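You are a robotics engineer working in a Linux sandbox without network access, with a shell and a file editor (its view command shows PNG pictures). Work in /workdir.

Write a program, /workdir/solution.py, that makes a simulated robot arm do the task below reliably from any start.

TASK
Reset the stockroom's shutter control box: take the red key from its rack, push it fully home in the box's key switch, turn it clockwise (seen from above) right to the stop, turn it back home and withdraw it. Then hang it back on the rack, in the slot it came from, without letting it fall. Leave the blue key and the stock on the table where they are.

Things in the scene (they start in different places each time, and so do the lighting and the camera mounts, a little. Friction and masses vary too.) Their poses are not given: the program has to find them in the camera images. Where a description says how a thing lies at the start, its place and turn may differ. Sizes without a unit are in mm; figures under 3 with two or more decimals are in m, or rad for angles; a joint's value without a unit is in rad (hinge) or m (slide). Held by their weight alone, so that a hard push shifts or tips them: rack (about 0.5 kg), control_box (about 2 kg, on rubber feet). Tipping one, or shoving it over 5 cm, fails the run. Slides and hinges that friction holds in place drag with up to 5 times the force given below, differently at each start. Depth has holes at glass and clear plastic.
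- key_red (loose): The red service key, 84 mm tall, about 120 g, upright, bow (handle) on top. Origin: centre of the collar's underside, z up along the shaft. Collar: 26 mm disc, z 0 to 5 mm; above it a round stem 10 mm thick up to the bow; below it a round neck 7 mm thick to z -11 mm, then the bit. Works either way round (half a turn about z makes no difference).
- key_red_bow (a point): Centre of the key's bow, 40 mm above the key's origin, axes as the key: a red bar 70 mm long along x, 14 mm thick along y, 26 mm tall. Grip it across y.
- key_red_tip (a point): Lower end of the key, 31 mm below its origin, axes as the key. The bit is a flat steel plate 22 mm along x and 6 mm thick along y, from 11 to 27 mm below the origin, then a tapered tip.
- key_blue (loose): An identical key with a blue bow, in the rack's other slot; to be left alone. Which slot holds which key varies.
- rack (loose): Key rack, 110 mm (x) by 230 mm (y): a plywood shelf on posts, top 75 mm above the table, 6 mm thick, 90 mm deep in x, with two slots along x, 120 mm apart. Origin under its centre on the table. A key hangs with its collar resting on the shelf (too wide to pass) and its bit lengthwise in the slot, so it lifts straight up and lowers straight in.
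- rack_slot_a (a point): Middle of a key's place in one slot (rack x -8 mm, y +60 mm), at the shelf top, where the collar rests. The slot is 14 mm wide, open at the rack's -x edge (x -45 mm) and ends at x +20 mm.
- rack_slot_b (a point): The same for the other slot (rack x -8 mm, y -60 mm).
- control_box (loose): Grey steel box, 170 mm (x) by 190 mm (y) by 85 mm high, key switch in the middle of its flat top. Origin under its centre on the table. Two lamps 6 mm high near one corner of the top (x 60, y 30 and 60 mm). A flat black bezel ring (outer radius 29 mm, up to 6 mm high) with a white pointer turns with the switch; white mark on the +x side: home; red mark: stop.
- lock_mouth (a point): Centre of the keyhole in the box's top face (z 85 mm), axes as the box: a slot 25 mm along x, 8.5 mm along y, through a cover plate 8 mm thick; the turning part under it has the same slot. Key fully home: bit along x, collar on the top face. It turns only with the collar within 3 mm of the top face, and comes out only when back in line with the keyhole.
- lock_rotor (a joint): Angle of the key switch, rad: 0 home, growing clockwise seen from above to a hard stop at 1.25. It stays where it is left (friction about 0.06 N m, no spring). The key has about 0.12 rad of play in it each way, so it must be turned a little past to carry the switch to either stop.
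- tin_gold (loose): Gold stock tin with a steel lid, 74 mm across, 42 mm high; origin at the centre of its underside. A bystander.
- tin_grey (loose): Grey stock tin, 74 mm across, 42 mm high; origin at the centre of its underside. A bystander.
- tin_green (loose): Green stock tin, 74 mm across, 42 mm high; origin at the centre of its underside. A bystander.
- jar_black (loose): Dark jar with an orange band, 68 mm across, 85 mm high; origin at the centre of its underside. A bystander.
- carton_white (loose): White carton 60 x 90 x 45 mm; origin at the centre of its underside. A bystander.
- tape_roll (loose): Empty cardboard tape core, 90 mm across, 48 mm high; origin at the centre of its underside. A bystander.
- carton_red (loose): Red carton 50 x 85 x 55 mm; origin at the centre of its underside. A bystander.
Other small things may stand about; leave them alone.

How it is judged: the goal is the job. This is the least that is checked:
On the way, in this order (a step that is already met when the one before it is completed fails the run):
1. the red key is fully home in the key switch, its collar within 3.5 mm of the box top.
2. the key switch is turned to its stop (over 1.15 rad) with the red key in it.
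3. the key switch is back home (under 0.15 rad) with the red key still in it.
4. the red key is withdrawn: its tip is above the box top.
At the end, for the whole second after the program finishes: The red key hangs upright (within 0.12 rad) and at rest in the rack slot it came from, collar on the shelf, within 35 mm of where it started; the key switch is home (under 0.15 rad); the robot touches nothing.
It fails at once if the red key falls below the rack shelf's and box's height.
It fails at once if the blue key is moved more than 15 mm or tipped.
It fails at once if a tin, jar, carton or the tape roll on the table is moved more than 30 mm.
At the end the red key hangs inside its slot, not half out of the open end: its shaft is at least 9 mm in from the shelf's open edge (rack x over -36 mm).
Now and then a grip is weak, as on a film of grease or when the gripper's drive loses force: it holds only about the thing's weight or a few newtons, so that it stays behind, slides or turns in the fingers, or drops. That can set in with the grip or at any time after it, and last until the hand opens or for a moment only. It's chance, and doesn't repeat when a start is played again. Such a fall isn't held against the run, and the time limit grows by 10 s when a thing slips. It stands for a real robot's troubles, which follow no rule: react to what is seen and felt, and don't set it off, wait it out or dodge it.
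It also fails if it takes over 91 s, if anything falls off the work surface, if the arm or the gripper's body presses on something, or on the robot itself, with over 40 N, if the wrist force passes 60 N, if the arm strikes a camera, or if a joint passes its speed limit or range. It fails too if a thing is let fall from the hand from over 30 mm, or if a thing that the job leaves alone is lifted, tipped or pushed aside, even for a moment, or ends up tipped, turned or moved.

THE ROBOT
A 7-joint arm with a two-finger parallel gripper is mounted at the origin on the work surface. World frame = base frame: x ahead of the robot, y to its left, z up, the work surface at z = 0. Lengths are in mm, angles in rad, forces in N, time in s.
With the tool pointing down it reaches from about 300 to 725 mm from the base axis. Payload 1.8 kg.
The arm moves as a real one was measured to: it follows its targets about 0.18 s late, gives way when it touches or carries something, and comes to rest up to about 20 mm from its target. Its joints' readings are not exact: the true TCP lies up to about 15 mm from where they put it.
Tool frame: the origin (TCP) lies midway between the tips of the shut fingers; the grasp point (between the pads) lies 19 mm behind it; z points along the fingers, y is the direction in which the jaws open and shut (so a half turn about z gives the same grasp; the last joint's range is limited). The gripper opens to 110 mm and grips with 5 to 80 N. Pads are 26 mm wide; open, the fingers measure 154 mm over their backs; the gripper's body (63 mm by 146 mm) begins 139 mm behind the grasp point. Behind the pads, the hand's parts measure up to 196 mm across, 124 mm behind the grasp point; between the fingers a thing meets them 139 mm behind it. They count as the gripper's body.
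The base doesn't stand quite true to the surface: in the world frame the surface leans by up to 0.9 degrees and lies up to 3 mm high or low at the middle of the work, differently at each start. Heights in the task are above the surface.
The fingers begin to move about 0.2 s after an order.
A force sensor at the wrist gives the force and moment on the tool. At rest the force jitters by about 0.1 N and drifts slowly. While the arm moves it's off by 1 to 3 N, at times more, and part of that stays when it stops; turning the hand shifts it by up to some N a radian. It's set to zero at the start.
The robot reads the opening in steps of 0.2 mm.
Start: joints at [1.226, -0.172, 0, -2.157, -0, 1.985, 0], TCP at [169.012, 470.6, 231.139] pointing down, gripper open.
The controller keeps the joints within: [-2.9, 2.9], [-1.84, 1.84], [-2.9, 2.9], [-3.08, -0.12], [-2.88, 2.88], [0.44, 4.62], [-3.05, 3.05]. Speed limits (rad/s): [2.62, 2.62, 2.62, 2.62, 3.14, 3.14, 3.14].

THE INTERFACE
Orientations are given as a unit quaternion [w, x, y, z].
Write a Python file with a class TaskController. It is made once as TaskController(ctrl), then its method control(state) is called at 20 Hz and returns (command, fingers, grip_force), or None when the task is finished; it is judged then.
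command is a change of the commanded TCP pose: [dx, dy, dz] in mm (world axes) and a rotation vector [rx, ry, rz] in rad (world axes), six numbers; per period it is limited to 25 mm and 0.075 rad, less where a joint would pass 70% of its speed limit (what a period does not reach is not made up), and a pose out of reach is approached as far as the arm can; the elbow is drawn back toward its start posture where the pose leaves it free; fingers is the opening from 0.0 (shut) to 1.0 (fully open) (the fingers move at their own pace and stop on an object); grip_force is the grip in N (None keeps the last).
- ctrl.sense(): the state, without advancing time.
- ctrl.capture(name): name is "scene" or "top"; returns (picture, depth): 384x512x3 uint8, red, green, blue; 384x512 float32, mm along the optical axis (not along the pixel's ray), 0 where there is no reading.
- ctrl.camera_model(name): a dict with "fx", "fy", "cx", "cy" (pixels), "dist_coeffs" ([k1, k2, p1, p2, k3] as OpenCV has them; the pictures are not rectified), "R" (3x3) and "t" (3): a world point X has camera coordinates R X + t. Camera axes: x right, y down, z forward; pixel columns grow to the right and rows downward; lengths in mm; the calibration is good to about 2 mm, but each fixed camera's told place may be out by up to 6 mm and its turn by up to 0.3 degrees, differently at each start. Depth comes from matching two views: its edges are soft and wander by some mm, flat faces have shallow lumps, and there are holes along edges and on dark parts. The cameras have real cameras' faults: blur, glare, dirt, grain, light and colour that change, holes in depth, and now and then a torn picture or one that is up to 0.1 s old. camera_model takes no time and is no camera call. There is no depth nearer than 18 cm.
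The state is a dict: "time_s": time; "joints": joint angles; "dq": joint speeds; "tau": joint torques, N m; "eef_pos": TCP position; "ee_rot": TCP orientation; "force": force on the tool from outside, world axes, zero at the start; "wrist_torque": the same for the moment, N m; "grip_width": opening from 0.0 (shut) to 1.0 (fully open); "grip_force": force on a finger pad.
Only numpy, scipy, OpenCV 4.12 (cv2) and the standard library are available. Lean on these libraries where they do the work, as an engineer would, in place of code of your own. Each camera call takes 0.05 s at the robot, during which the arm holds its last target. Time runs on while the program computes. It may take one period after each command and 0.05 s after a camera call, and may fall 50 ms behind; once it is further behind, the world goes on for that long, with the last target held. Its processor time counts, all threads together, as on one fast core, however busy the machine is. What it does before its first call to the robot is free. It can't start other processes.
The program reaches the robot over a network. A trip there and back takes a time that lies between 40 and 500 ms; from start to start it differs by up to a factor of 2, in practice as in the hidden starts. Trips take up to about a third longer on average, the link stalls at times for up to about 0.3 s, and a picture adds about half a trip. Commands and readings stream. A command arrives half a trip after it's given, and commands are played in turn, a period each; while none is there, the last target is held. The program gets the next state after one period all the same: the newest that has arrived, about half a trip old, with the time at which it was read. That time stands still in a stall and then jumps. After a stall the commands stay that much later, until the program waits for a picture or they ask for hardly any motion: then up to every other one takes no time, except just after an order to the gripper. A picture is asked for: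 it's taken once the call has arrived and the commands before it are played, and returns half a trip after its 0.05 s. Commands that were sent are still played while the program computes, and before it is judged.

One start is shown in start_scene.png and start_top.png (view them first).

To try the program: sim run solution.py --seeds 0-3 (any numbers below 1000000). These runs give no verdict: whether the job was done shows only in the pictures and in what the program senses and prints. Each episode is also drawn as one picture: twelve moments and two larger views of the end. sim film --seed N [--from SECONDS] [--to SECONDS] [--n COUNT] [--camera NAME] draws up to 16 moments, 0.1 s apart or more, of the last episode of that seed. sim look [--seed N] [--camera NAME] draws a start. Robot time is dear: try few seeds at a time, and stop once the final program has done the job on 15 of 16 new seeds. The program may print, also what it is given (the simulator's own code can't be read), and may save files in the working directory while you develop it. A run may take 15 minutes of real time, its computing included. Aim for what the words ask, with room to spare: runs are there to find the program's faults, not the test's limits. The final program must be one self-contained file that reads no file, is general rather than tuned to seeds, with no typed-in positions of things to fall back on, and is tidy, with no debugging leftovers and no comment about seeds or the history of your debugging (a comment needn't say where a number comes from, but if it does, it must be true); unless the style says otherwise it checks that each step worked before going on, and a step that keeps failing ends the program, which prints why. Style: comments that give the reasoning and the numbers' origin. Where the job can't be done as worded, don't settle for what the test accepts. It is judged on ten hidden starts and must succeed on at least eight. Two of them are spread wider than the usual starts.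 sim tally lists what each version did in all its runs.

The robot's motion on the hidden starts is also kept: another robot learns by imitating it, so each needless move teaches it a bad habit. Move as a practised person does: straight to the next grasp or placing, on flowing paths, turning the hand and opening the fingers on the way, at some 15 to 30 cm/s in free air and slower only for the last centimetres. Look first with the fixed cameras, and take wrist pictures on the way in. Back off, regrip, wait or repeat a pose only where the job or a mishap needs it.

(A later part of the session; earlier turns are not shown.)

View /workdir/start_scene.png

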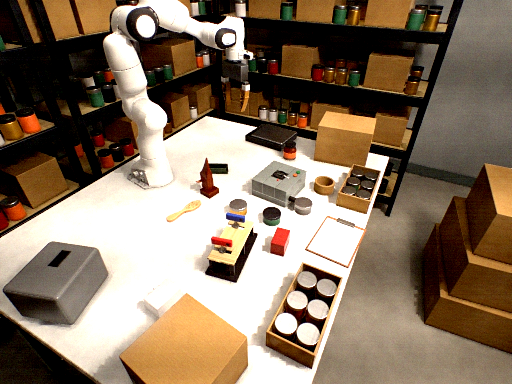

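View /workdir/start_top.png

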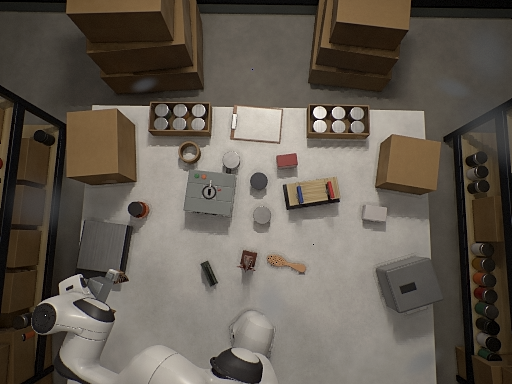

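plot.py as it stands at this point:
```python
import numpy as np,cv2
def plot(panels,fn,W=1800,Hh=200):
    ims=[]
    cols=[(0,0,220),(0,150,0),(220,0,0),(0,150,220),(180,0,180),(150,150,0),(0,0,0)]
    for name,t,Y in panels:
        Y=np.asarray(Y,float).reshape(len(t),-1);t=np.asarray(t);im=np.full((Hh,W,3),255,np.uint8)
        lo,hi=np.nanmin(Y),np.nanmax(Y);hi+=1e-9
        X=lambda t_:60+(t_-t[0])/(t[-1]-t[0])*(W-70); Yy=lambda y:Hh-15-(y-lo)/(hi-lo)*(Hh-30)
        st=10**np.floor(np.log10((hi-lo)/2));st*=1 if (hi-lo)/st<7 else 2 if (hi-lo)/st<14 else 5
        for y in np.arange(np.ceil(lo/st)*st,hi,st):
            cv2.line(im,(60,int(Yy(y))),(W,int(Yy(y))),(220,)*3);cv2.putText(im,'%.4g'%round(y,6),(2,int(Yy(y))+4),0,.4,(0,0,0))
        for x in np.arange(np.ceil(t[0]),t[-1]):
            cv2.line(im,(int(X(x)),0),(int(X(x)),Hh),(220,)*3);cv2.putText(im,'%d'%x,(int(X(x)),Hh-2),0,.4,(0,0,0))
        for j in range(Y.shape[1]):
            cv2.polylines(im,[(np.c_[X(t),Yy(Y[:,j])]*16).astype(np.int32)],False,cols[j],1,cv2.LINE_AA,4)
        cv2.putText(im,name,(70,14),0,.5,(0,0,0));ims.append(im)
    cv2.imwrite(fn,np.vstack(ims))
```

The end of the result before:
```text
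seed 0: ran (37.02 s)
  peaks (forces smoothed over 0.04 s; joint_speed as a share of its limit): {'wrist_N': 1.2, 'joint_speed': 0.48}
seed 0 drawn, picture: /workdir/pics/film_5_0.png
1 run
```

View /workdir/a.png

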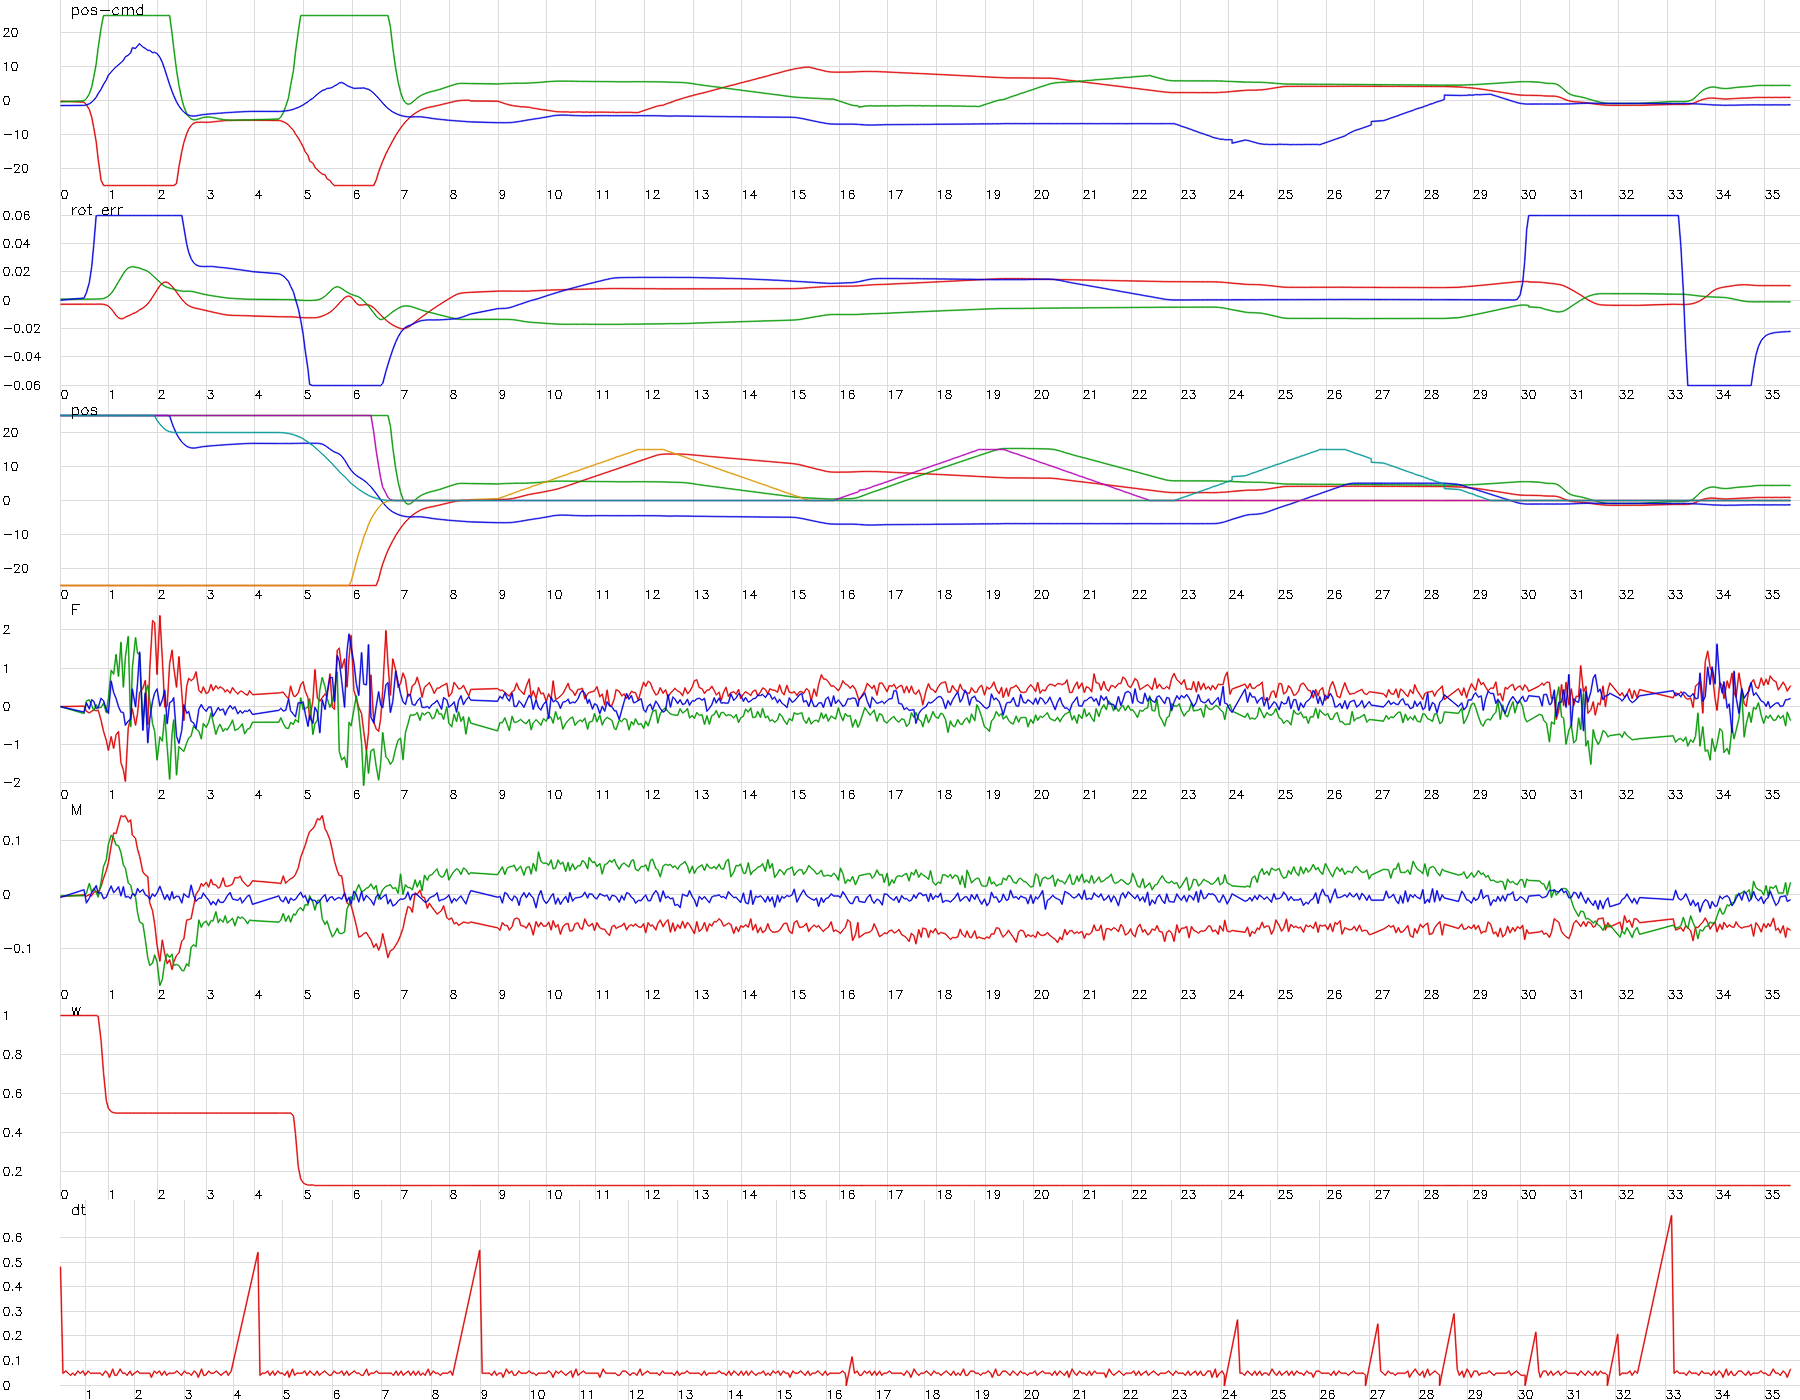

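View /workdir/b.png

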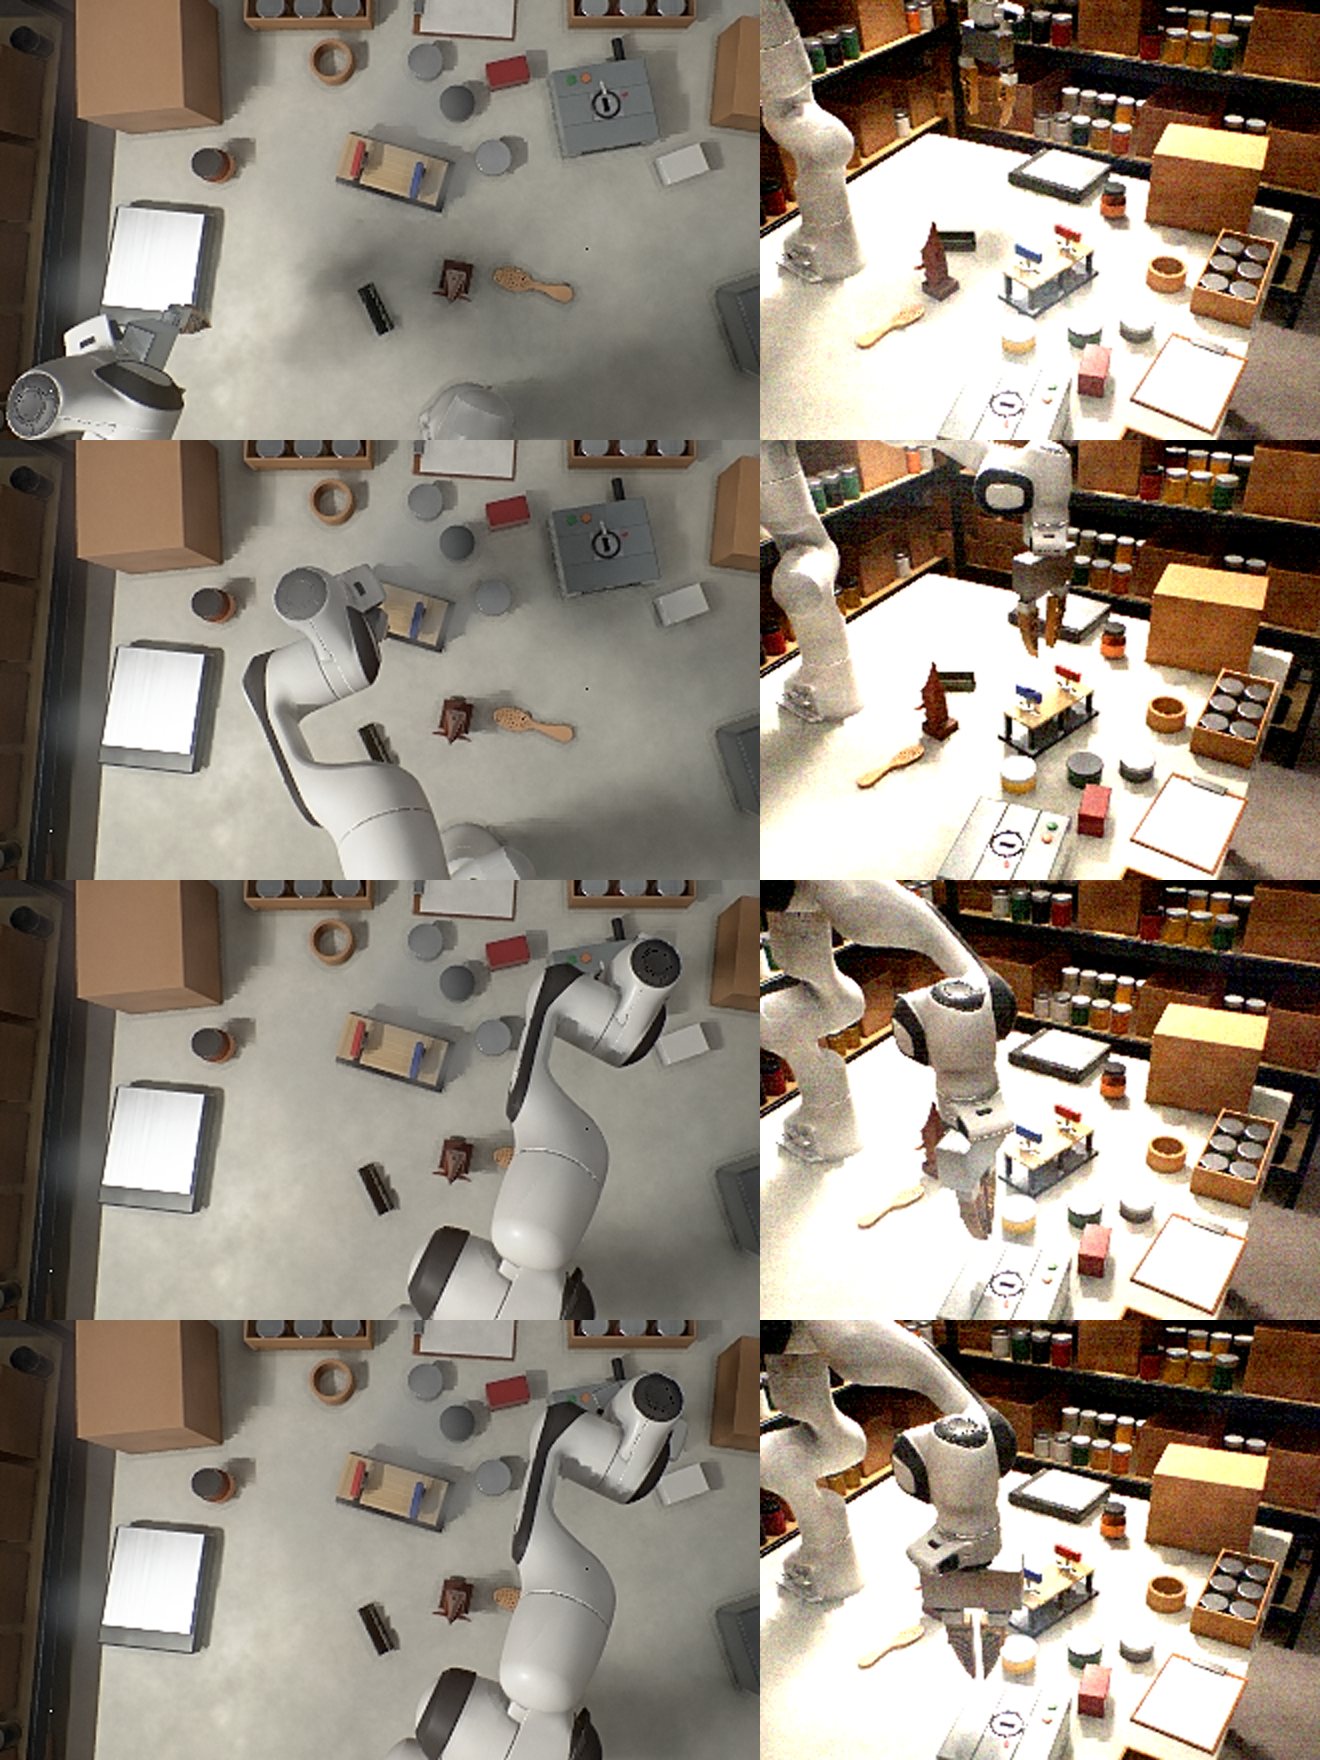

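```bash
cd /workdir; cat > kin.py <<'E'
import numpy as np
DH=[(0,333,0),(0,0,-np.pi/2),(0,316,np.pi/2),(82.5,0,np.pi/2),(-82.5,384,-np.pi/2),(0,0,np.pi/2),(88,0,np.pi/2)]
def frames(q):
    T=np.eye(4);o=[]
    for (a,d,al),th in zip(DH,q):
        ca,sa,c,s=np.cos(al),np.sin(al),np.cos(th),np.sin(th)
        T=T@np.array([[c,-s,0,a],[s*ca,c*ca,-sa,-sa*d],[s*sa,c*sa,ca,ca*d],[0,0,0,1]]);o.append(T)
    return o
E
cat > v4.py <<'E'
import pickle,cv2,numpy as np
from plot import plot
from kin import *
from scipy.spatial.transform import Rotation as Ro
np.set_printoptions(precision=4,suppress=True)
d=pickle.load(open('data/p1.pkl','rb'));L=d['log']
for i in (0,100,300,600):
    s=L[i][0];T=frames(s['joints'])[-1];print(T[:3,:3].T@(s['eef_pos']-T[:3,3]),Ro.from_matrix(T[:3,:3].T@Ro.from_quat(s['ee_rot'],scalar_first=True).as_matrix()).as_rotvec(),s['joints'])
g=lambda k:np.array([l[0][k] for l in L]);t=g('time_s');q=g('joints');k=(t>7)&(t<30)
tau=g('tau')
plot([('q%d'%(j+1),t[k],q[k,j]) for j in range(7)]+[('tau',t[k],tau[k]-tau[k].mean(0))],'a.png')
m=d['m']['scene'];rows=[[],[]]
for a,b,s in d['pics']:
    X=m['R']@(s['eef_pos']+[0,0,130])+m['t'];u=int(X[0]/X[2]*m['fx']+m['cx']);v=max(60,int(X[1]/X[2]*m['fy']+m['cy']))
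    rows[0].append(cv2.resize(b[0][v-60:v+60,u-35:u+35,::-1],None,fx=7,fy=7,interpolation=2))
    x=b[1][v-60:v+60,u-35:u+35];e=cv2.applyColorMap(np.clip((X[2]+200-x)*255/450,0,255).astype(np.uint8),cv2.COLORMAP_TURBO); e[x==0]=0
    rows[1].append(cv2.resize(e,None,fx=7,fy=7,interpolation=0))
cv2.imwrite('b.png',np.vstack([np.hstack(r) for r in rows]))
E
python3 v4.py
```

View /workdir/a.png

View /workdir/b.png

```text
[  0.   -0.  348.3] [ 0.  0. -0.] [ 1.226  -0.1693  0.     -2.1574 -0.      1.9853  0.    ]
[ -0.   -0.  348.3] [ 0. -0. -0.] [ 0.2971 -0.1091 -0.3085 -2.2708 -0.0358  2.1616  0.1015]
[  0.   -0.  348.3] [0. 0. 0.] [-0.4107  0.2732 -0.0332 -1.8311  0.0263  2.1083 -0.6194]
[ -0.   -0.  348.3] [ 0. -0.  0.] [-0.369   0.25   -0.078  -1.8466  0.0193  2.0933  0.4527]
```

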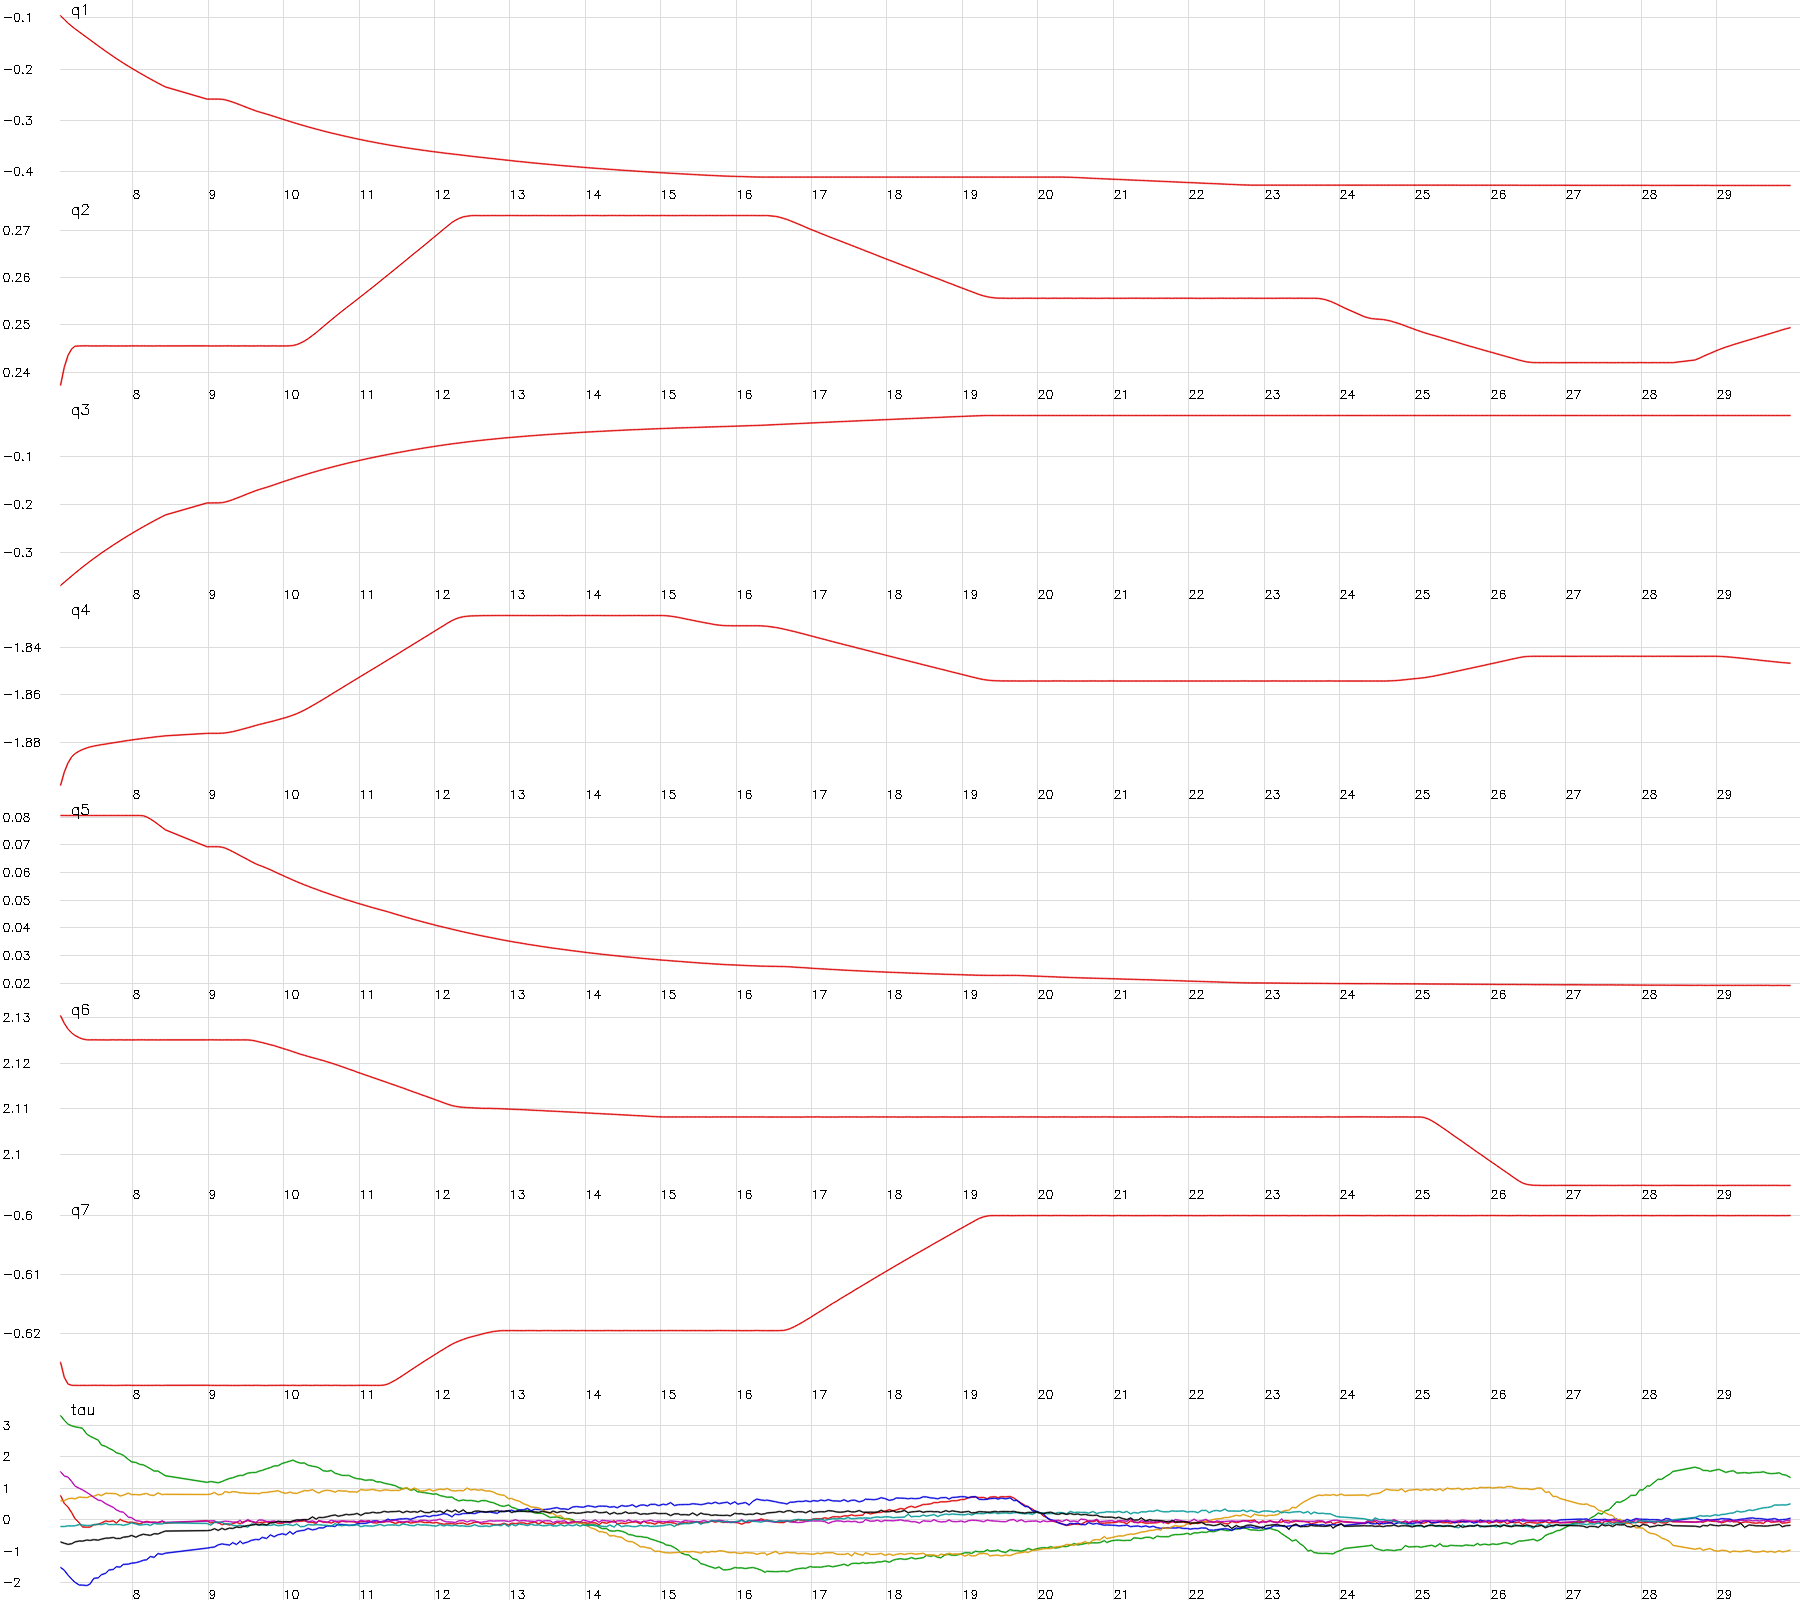

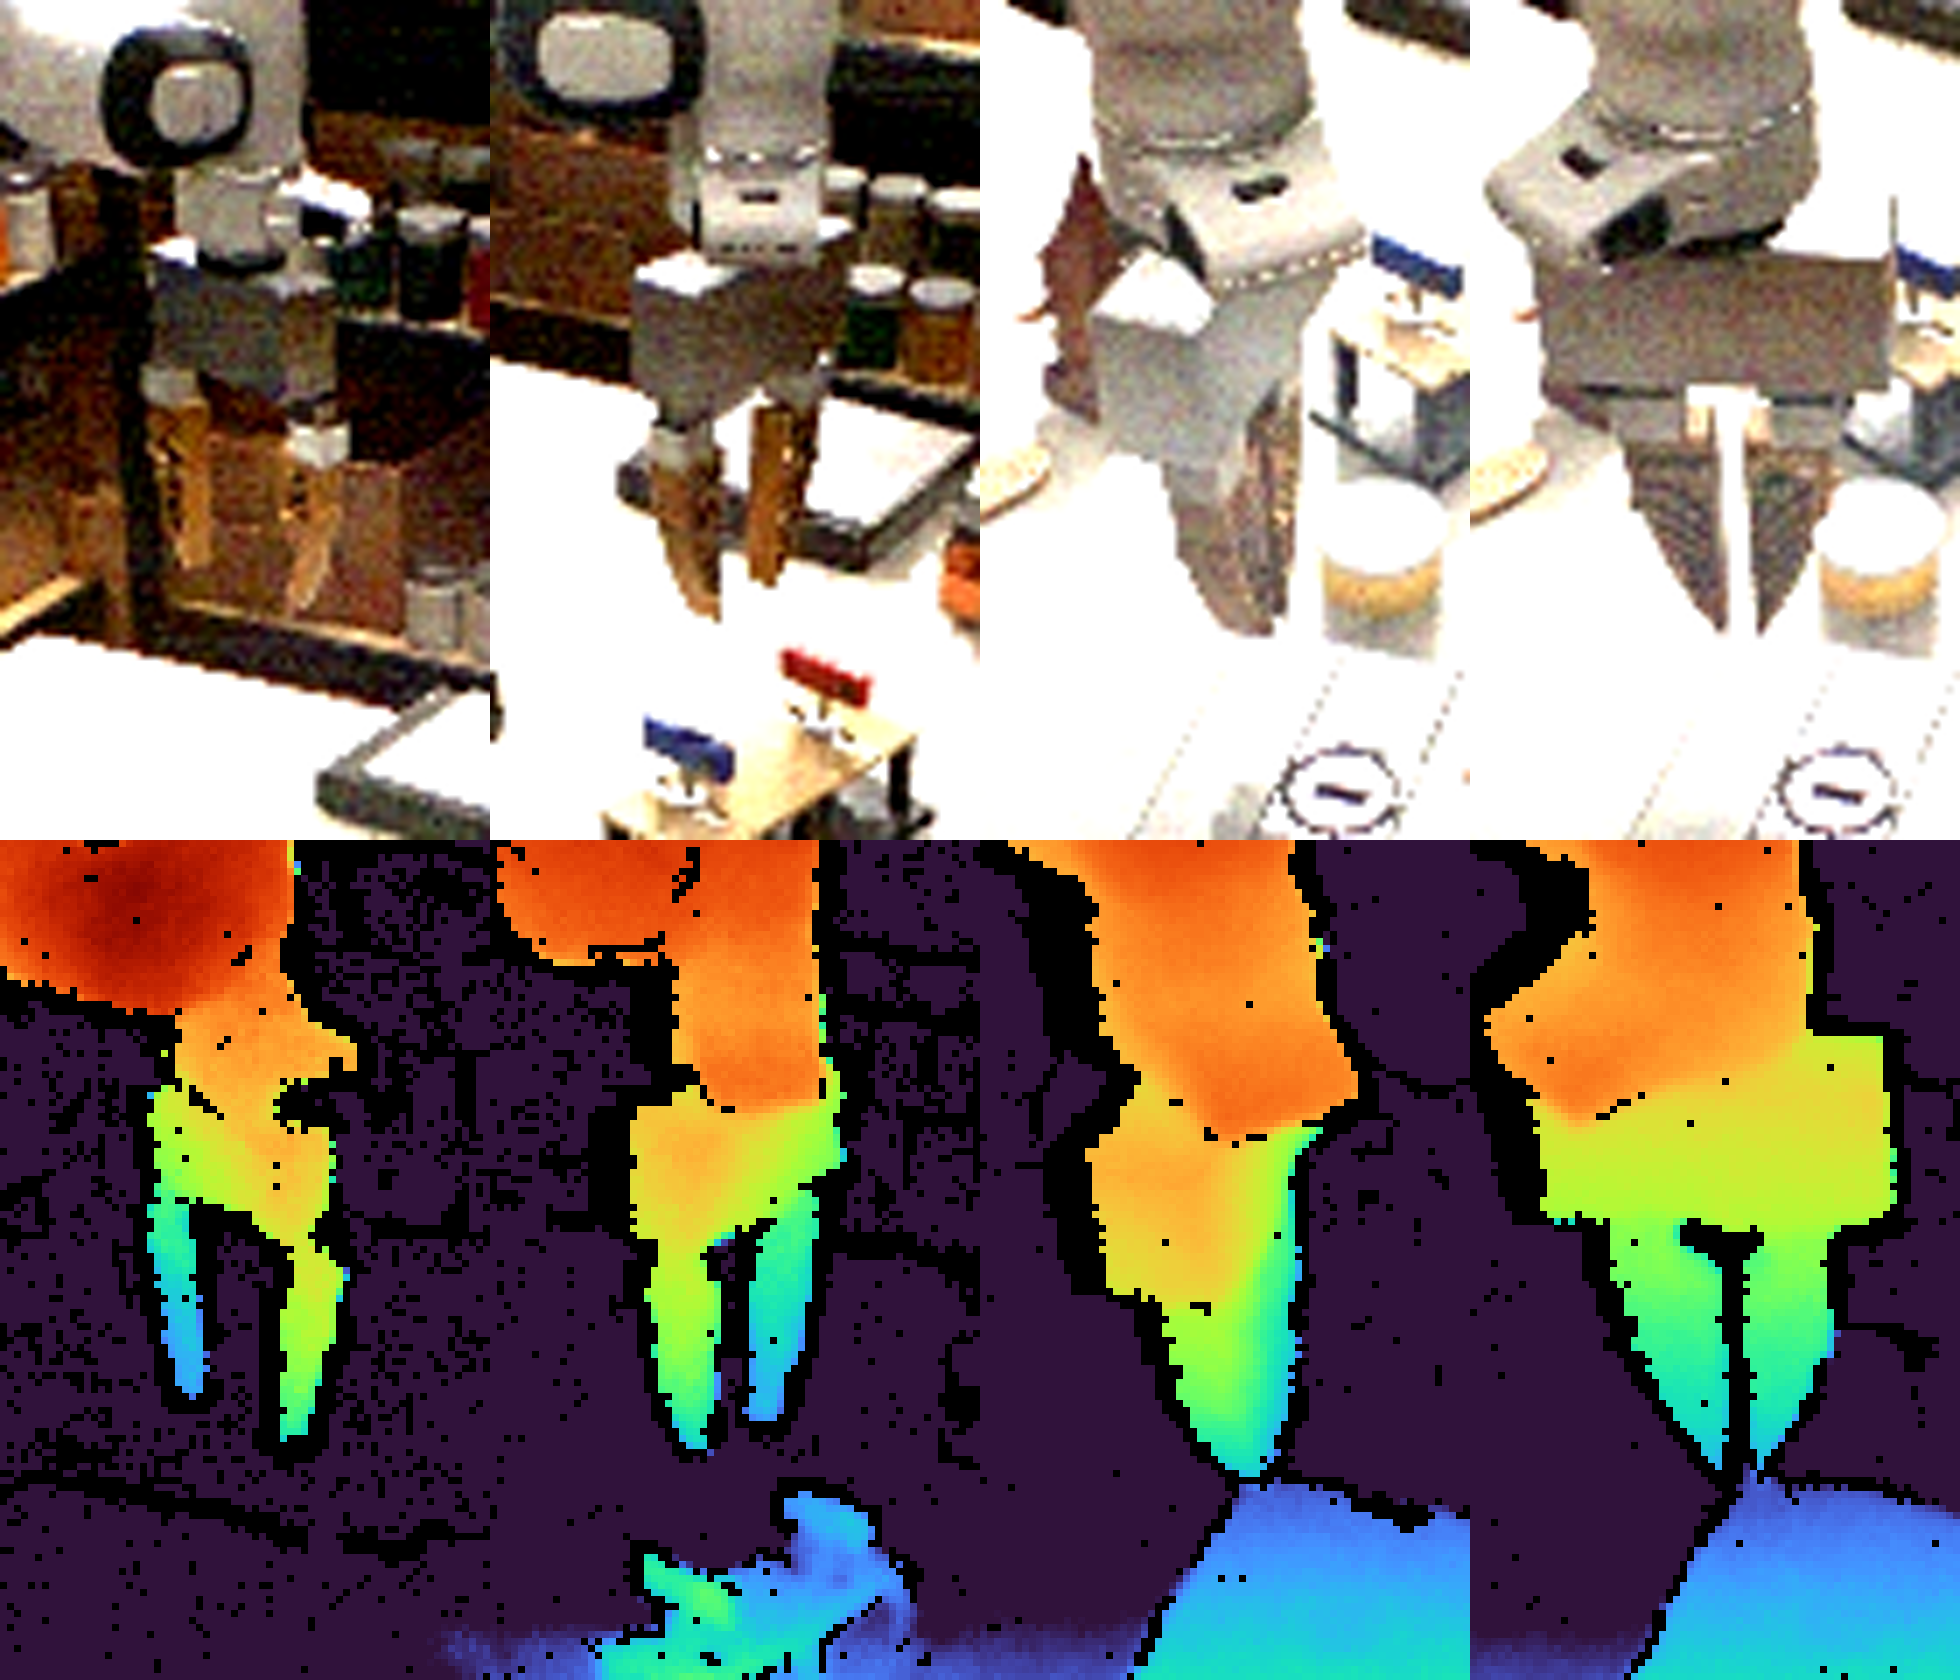

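```bash
cd /workdir; cat >> kin.py <<'E'
def fkj(q):
    F=frames(q);T=F[-1];p=T[:3,3]+348.3*T[:3,2]
    Z=np.array([f[:3,2] for f in F]);O=np.array([f[:3,3] for f in F])
    return p,T[:3,:3],np.vstack([np.cross(Z,p-O).T/1000,Z.T])
E
cat > id1.py <<'E'
import pickle,cv2,numpy as np
from plot import plot
from kin import *
from scipy.spatial.transform import Rotation as Ro
np.set_printoptions(precision=4,suppress=True,linewidth=150)
d=pickle.load(open('data/p1.pkl','rb'));L=d['log']
g=lambda k:np.array([l[0][k] for l in L]);t=g('time_s');q=g('joints');tau=g('tau')
q0=np.array([1.226,-0.172,0,-2.157,0,1.985,0])
def ik(gain):
    qc=q0.copy();o=[]
    for l in L:
        for it in range(3):
            p,R,J=fkj(qc);e=np.r_[(l[1]-p)/1000,cv2.Rodrigues(Ro.from_quat(l[2]).as_matrix()@R.T)[0].ravel()]
            Ji=np.linalg.pinv(J);qc=qc+Ji@e+(gain*(np.eye(7)-Ji@J)@(q0-qc) if it==0 else 0)
        o.append(qc)
    return np.array(o)
for gain in(.015,.02,.025,.03):
    qc=ik(gain);print(gain,(q[5:]-qc[:-5])[[60,130,160,200,300,500],2])
qc=ik(.02);e=qc[:-4]-q[4:];tt=t[4:]
plot([('e%d'%(j+1),tt,np.c_[np.clip(e[:,j],-.04,.04),np.clip(g('dq')[4:,j],-.01,.01)]) for j in range(7)],'a.png')
E
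python3 id1.py
cat > probe2.py <<'E'
exec(open('/workdir/probe1.py').read().replace('data/p1.pkl',"data/p2_'+str(int(abs(s.c.camera_model('top')['t'][0])))+'.pkl"))
def run(s):
    s.snap(); s.snap(); s.f=0.45
    for (x,y,z,yaw,T) in [(450,320,185,.3,1.6),(570,220,175,-.3,1.2),(470,120,180,0,1.2),(590,-120,180,.4,1.5),(560,-300,175,-.2,1.3),(440,-220,175,.2,1.2),(520,0,180,-.4,1.4),(500,260,175,0.1,1.5)]:
        yield from s.move([x,y,z],yaw,T); yield from s.wait(.7); s.snap(); s.snap()
TaskController.run=run
E
python3 - <<'E'
s=open('/workdir/probe1.py').read().replace("data/p1.pkl","data/p2_'+str(int(abs(s.c.camera_model('top')['t'][0])))+'.pkl")
t=open('/workdir/probe2.py').read().split('\n',1)[1]
open('/workdir/probe2.py','w').write(s+t)
E
sim run probe2.py --seeds 1-3; ls data
```

View /workdir/a.png

```text
0.015 [0.1608 0.4231 0.4999 0.5398 0.5855 0.6168]
0.02 [0.1631 0.4097 0.4847 0.5283 0.5846 0.617 ]
0.025 [0.1651 0.398  0.474  0.5217 0.5851 0.6172]
0.03 [0.1669 0.3879 0.4665 0.5178 0.586  0.6175]
seed 1: ran (28.12 s)
  peaks (forces smoothed over 0.04 s; joint_speed as a share of its limit): {'wrist_N': 1.4, 'joint_speed': 0.44}
seed 2: ran (26.16 s)
  peaks (forces smoothed over 0.04 s; joint_speed as a share of its limit): {'wrist_N': 1.86, 'joint_speed': 0.45}
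seed 3: ran (28.04 s)
  peaks (forces smoothed over 0.04 s; joint_speed as a share of its limit): {'wrist_N': 1.42, 'joint_speed': 0.44}
seed 1 drawn, picture: /workdir/pics/film_8_1.png
seed 2 drawn, picture: /workdir/pics/film_8_2.png
seed 3 drawn, picture: /workdir/pics/film_8_3.png
3 run
p1.pkl
p2_1.pkl
p2_12.pkl
p2_33.pkl
s0.pkl
s1.pkl
s2.pkl
s3.pkl
```

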